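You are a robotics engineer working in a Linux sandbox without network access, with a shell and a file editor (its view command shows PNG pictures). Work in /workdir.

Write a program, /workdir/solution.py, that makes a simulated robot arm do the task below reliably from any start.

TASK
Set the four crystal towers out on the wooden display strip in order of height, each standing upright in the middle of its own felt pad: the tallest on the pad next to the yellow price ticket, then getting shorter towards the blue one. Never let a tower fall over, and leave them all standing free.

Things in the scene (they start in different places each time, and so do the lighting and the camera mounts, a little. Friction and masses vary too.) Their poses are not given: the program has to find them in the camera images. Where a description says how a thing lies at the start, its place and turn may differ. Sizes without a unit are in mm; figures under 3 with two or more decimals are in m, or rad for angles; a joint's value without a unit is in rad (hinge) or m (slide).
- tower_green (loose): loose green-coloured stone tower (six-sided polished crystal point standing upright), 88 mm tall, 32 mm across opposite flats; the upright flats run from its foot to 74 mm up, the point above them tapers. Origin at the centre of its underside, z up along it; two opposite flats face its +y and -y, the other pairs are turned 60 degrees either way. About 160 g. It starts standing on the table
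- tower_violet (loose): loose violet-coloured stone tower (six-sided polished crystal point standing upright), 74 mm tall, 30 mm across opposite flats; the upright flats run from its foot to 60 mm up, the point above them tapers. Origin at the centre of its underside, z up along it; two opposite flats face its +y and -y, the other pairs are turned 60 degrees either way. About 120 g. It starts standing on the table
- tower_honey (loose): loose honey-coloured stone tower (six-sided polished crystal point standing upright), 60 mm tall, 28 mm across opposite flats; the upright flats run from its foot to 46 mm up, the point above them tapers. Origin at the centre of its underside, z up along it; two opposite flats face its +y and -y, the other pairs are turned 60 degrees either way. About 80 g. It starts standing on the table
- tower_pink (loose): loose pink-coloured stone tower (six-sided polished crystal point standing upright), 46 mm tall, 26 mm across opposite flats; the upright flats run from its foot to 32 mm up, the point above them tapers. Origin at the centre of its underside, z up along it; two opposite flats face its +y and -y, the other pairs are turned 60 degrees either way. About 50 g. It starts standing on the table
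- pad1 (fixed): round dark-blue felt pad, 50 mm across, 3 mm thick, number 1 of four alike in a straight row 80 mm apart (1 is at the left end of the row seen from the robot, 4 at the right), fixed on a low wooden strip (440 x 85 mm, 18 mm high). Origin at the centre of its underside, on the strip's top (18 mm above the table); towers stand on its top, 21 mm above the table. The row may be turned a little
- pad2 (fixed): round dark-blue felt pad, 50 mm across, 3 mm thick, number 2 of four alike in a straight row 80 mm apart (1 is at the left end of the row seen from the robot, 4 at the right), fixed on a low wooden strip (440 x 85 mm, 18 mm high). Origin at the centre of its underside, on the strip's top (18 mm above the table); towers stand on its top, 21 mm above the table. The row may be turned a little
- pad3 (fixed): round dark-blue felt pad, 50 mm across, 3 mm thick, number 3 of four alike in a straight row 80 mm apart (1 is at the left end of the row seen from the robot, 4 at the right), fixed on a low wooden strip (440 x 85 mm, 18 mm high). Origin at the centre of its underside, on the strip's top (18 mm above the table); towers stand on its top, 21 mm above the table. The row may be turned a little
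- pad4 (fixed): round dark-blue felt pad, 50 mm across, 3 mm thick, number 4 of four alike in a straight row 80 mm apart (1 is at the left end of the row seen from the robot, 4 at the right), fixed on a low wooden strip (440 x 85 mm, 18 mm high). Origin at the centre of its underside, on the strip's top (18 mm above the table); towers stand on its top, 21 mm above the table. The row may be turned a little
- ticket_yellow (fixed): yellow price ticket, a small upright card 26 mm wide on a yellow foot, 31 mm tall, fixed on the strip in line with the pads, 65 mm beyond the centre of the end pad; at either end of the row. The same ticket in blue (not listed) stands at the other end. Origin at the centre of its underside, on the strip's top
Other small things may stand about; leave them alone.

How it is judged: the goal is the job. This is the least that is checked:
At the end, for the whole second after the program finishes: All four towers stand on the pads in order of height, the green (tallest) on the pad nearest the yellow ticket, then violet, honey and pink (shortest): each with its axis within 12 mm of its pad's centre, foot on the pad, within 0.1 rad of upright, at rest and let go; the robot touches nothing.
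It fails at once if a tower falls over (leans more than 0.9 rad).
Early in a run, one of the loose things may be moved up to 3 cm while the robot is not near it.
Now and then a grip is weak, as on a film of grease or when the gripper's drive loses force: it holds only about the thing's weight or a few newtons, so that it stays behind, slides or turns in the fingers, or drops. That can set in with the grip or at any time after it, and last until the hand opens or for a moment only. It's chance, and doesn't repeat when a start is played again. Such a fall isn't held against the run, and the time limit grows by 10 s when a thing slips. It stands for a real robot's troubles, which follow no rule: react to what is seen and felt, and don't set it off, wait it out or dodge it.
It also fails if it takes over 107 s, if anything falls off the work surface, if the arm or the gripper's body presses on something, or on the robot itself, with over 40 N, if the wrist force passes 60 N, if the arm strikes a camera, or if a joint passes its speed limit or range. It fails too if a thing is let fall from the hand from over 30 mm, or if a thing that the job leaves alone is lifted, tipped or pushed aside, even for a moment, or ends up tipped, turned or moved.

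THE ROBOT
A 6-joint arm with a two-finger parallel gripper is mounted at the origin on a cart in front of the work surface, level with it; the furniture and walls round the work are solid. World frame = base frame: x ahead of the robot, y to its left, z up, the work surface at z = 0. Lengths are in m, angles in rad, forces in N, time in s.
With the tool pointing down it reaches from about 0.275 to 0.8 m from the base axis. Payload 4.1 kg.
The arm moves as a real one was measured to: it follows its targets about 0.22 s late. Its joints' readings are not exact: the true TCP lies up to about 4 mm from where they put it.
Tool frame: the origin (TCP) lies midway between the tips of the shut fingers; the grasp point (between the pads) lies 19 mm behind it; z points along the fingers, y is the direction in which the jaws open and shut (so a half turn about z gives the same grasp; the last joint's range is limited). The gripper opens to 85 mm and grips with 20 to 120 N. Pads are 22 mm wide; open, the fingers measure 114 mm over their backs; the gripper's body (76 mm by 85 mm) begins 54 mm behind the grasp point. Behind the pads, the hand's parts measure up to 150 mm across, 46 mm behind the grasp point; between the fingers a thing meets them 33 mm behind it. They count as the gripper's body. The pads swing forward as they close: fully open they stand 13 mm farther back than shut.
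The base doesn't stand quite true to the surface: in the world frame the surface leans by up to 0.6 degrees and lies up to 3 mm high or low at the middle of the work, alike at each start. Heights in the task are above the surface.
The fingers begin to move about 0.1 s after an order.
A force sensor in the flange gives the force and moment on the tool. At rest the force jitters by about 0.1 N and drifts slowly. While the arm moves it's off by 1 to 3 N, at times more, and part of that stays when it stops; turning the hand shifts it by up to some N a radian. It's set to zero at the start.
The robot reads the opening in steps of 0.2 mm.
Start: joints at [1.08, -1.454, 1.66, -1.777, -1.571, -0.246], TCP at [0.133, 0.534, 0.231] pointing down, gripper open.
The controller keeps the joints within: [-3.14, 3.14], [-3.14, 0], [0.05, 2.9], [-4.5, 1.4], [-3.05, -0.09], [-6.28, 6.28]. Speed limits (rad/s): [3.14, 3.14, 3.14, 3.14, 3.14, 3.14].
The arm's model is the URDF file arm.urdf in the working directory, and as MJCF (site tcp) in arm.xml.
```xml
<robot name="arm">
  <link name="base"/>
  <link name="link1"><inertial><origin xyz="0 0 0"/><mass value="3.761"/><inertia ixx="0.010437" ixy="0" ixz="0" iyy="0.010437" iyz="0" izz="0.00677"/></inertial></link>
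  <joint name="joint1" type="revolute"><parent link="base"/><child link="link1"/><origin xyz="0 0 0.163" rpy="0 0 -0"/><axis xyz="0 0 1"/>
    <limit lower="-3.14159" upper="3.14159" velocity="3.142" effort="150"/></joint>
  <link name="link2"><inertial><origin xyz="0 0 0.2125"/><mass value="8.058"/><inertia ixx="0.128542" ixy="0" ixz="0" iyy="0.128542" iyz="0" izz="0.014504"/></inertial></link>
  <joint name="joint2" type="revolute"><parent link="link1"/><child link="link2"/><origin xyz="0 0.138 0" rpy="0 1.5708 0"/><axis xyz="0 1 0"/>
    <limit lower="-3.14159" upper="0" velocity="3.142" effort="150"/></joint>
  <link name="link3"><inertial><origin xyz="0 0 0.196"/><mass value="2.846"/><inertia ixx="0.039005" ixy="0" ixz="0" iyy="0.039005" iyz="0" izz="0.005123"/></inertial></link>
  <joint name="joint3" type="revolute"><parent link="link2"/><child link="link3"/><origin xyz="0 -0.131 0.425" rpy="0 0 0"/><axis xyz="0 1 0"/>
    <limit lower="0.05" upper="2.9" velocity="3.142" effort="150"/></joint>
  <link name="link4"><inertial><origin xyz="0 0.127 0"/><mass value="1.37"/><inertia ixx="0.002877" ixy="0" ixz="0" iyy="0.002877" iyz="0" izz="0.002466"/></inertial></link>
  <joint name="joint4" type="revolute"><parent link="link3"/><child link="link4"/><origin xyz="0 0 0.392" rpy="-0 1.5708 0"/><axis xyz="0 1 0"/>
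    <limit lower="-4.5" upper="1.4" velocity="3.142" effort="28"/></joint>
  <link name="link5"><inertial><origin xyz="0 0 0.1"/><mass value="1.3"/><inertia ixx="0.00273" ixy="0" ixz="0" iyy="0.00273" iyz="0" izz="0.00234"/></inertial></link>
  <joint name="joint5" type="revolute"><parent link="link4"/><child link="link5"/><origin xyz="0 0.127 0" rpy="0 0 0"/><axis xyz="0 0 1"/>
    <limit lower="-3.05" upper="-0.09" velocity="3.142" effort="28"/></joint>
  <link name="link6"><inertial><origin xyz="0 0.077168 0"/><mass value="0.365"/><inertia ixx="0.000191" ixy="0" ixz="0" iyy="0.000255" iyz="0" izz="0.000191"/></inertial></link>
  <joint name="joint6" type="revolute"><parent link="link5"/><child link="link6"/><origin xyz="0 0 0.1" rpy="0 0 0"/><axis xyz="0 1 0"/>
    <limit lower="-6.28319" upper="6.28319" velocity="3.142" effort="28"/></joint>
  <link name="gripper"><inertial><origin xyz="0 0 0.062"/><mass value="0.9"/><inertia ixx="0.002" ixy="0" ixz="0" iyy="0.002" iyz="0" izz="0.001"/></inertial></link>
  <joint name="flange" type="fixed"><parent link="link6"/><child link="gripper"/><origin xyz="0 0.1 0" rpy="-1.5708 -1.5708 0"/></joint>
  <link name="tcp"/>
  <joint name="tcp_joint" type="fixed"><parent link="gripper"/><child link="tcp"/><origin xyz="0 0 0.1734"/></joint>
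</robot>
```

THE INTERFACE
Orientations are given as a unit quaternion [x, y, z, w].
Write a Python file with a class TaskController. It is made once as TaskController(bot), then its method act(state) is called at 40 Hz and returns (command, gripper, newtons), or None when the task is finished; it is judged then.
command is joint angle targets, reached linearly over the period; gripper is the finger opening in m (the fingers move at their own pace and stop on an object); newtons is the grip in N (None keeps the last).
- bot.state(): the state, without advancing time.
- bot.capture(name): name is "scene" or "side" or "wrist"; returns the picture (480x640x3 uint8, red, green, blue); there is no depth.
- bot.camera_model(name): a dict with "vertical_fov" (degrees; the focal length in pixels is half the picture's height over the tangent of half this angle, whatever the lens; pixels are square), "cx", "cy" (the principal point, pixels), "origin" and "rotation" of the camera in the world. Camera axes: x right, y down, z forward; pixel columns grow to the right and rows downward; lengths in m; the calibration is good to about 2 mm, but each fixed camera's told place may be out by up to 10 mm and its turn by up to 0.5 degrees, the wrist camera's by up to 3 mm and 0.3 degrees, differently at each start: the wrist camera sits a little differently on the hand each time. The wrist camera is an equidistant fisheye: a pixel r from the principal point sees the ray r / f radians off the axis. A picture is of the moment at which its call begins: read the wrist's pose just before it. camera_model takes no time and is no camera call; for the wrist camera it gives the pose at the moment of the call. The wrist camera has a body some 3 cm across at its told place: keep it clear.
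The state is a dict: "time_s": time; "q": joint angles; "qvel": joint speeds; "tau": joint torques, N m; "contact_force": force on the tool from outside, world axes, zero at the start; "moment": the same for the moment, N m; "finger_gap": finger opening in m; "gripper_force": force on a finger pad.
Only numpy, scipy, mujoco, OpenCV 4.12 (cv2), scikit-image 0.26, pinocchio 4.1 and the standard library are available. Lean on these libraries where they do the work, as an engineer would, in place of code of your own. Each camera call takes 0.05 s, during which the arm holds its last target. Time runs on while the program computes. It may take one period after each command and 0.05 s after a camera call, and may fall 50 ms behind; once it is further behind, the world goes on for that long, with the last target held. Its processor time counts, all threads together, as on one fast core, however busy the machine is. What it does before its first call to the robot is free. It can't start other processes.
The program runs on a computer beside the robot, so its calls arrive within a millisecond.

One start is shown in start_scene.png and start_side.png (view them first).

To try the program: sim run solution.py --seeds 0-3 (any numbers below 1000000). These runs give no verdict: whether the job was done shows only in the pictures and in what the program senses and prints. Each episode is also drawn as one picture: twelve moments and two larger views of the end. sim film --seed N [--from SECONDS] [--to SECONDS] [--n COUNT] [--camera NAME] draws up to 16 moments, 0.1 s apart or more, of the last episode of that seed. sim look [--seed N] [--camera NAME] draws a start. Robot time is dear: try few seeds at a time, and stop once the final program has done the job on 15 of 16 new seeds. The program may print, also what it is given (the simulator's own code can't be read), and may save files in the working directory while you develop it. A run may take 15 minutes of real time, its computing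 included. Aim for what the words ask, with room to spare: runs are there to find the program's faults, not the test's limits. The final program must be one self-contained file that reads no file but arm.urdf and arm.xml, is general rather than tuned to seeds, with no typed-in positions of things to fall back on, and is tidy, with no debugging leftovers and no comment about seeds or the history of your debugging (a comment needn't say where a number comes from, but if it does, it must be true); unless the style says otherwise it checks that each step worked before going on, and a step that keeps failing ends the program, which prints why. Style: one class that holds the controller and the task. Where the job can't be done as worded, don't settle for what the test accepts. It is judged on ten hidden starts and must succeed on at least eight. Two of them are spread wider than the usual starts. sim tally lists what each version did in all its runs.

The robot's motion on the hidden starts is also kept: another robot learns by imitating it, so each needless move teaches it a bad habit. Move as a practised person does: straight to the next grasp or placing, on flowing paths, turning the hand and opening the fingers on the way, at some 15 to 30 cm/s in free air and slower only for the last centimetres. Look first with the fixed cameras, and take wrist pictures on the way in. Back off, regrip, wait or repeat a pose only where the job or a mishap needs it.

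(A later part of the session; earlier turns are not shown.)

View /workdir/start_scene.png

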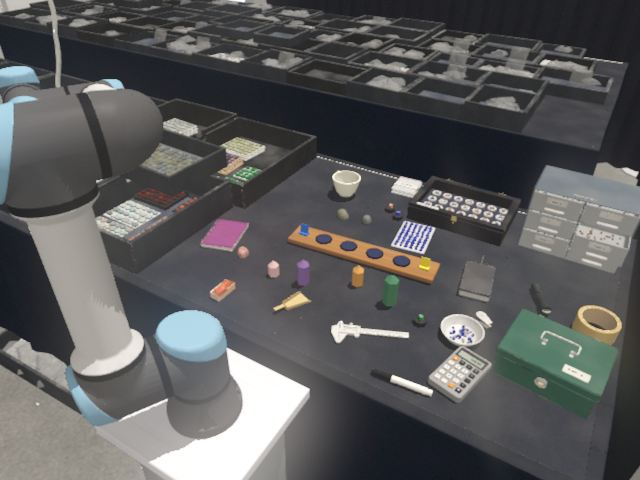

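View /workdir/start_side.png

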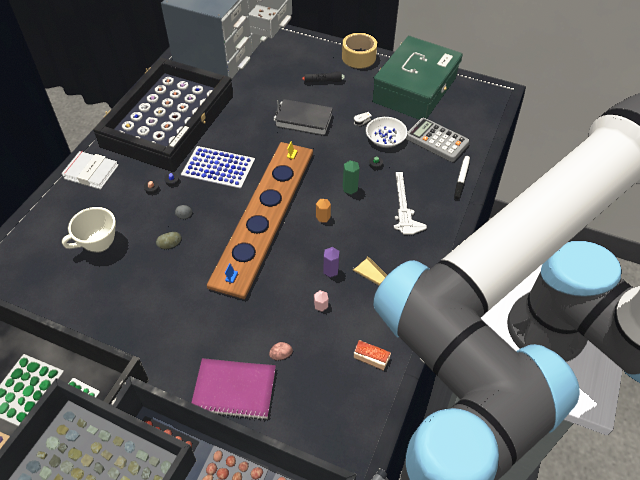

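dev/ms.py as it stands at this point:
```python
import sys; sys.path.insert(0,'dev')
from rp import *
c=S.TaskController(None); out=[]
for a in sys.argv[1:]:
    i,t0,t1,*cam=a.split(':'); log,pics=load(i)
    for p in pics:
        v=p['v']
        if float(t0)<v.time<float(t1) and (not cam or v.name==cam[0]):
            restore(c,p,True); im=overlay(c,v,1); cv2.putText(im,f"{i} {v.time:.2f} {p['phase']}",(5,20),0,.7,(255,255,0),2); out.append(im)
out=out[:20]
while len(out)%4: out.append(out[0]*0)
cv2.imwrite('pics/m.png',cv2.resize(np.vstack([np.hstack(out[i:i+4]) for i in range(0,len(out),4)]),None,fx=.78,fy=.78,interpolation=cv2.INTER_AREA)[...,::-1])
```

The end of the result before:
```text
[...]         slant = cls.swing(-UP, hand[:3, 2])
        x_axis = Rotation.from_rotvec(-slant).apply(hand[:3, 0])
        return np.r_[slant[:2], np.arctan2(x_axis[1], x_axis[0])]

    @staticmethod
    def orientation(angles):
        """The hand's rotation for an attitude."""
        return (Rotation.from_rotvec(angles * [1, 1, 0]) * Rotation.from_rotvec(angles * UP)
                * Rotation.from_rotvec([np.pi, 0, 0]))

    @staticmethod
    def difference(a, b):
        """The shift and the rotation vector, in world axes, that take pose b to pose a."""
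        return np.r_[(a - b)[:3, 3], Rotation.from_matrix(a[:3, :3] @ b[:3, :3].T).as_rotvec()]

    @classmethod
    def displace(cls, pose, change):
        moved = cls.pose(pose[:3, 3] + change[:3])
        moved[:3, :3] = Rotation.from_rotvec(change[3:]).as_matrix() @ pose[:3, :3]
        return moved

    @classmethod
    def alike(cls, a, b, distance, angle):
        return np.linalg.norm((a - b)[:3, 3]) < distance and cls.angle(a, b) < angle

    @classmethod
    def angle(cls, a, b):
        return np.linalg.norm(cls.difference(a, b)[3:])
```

```bash
cd /workdir && awk 'length>120 {print FILENAME": "FNR}' solution.py; python3 -m pyflakes solution.py 2>&1 | head; ls pics | tail -30; python3 dev/ms.py 2488:18.2:19.5; sim tally
```

View /workdir/pics/m.png

```text
film_31_8.png
film_31_9.png
film_37_11.png
film_37_12.png
film_37_13.png
film_37_14.png
film_37_15.png
film_37_16.png
film_39_17.png
film_39_18.png
film_45_19.png
film_45_20.png
film_45_21.png
film_45_22.png
film_45_23.png
film_45_24.png
look_1.png
look_2.png
look_3.png
look_4.png
look_5.png
look_6.png
look_7.png
m.png
m0.png
m1.png
m2.png
part_0_2.png
part_1_2.png
part_2_8.png
version 1, dev/probe0.py: 1 runs, on seeds 0; peak wrist force 0 N, highest fall 0 mm, largest shift of a thing to be left alone 0 mm
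version 2, dev/probe0.py: 15 runs, on seeds 1-15; peak wrist force 0 N, highest fall 0 mm, largest shift of a thing to be left alone 0 mm
version 3, dev/probe1.py: 2 runs, on seeds 0-1; peak wrist force 1 N, highest fall 0 mm, largest shift of a thing to be left alone 0 mm
version 4, dev/logged.py: 2 runs, on seeds 0-1; peak wrist force 11 N, highest fall 0 mm, largest shift of a thing to be left alone 0 mm
version 5, dev/logged.py: 6 runs, on seeds 2-7; peak wrist force 14 N, highest fall 0 mm, largest shift of a thing to be left alone 0 mm
version 6, dev/drop.py: 1 runs, on seeds 2; peak wrist force 86 N, highest fall 21 mm, largest shift of a thing to be left alone 0 mm
version 7, dev/drop.py: 4 runs, on seeds 8-11; peak wrist force 12 N, highest fall 54 mm, largest shift of a thing to be left alone 0 mm
version 8, dev/drop.py: 12 runs, on seeds 11-16,19-24; peak wrist force 45 N, highest fall 91 mm, largest shift of a thing to be left alone 0 mm
version 9, dev/weak.py: 2 runs, on seeds 17-18; peak wrist force 20 N, highest fall 0 mm, largest shift of a thing to be left alone 0 mm
The program as it stands hasn't run.
Traceback (most recent call last):
  File "/workdir/dev/ms.py", line 9, in <module>
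    restore(c,p,True); im=overlay(c,v,1); cv2.putText(im,f"{i} {v.time:.2f} {p['phase']}",(5,20),0,.7,(255,255,0),2); out.append(im)
    ~~~~~~~^^^^^^^^^^
  File "/workdir/dev/rp.py", line 10, in restore
    c.strip,ts,c.in_hand=p['after'] if after else (p['strip'],p['towers'],p['in_hand'])
                         ~^^^^^^^^^
KeyError: 'after'
```

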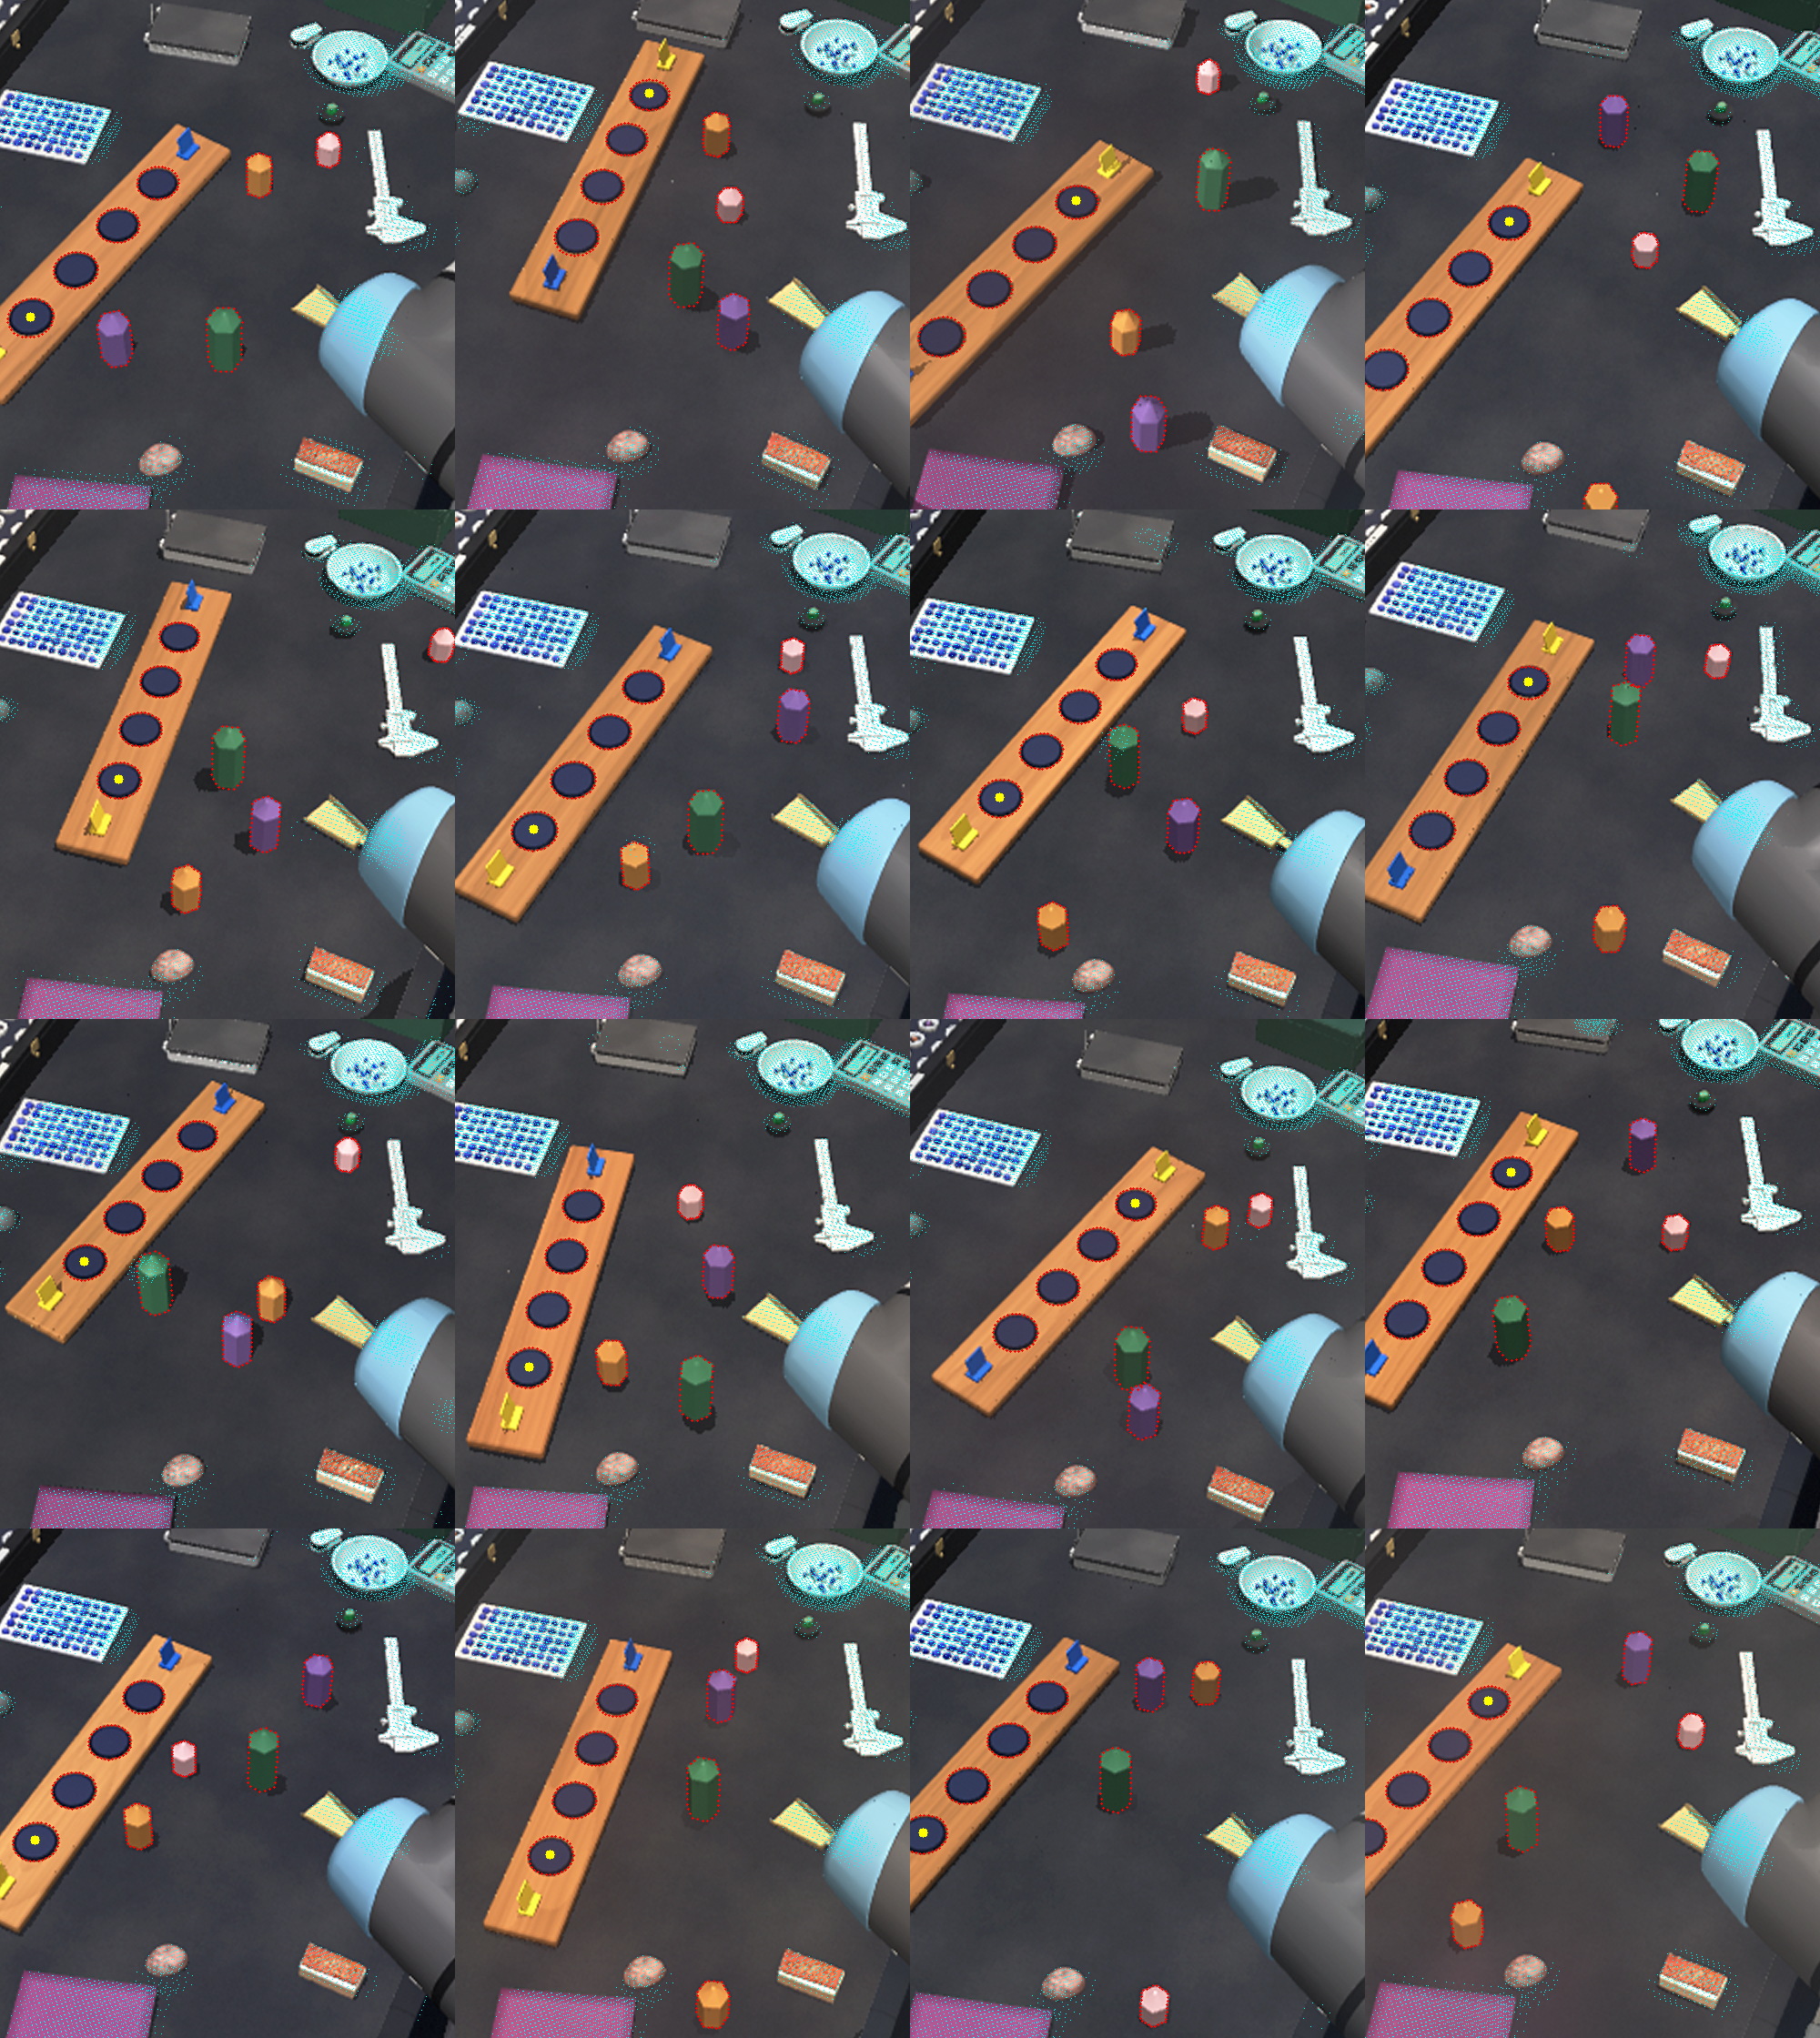

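View /workdir/pics/film_45_23.png

View /workdir/pics/film_39_17.png

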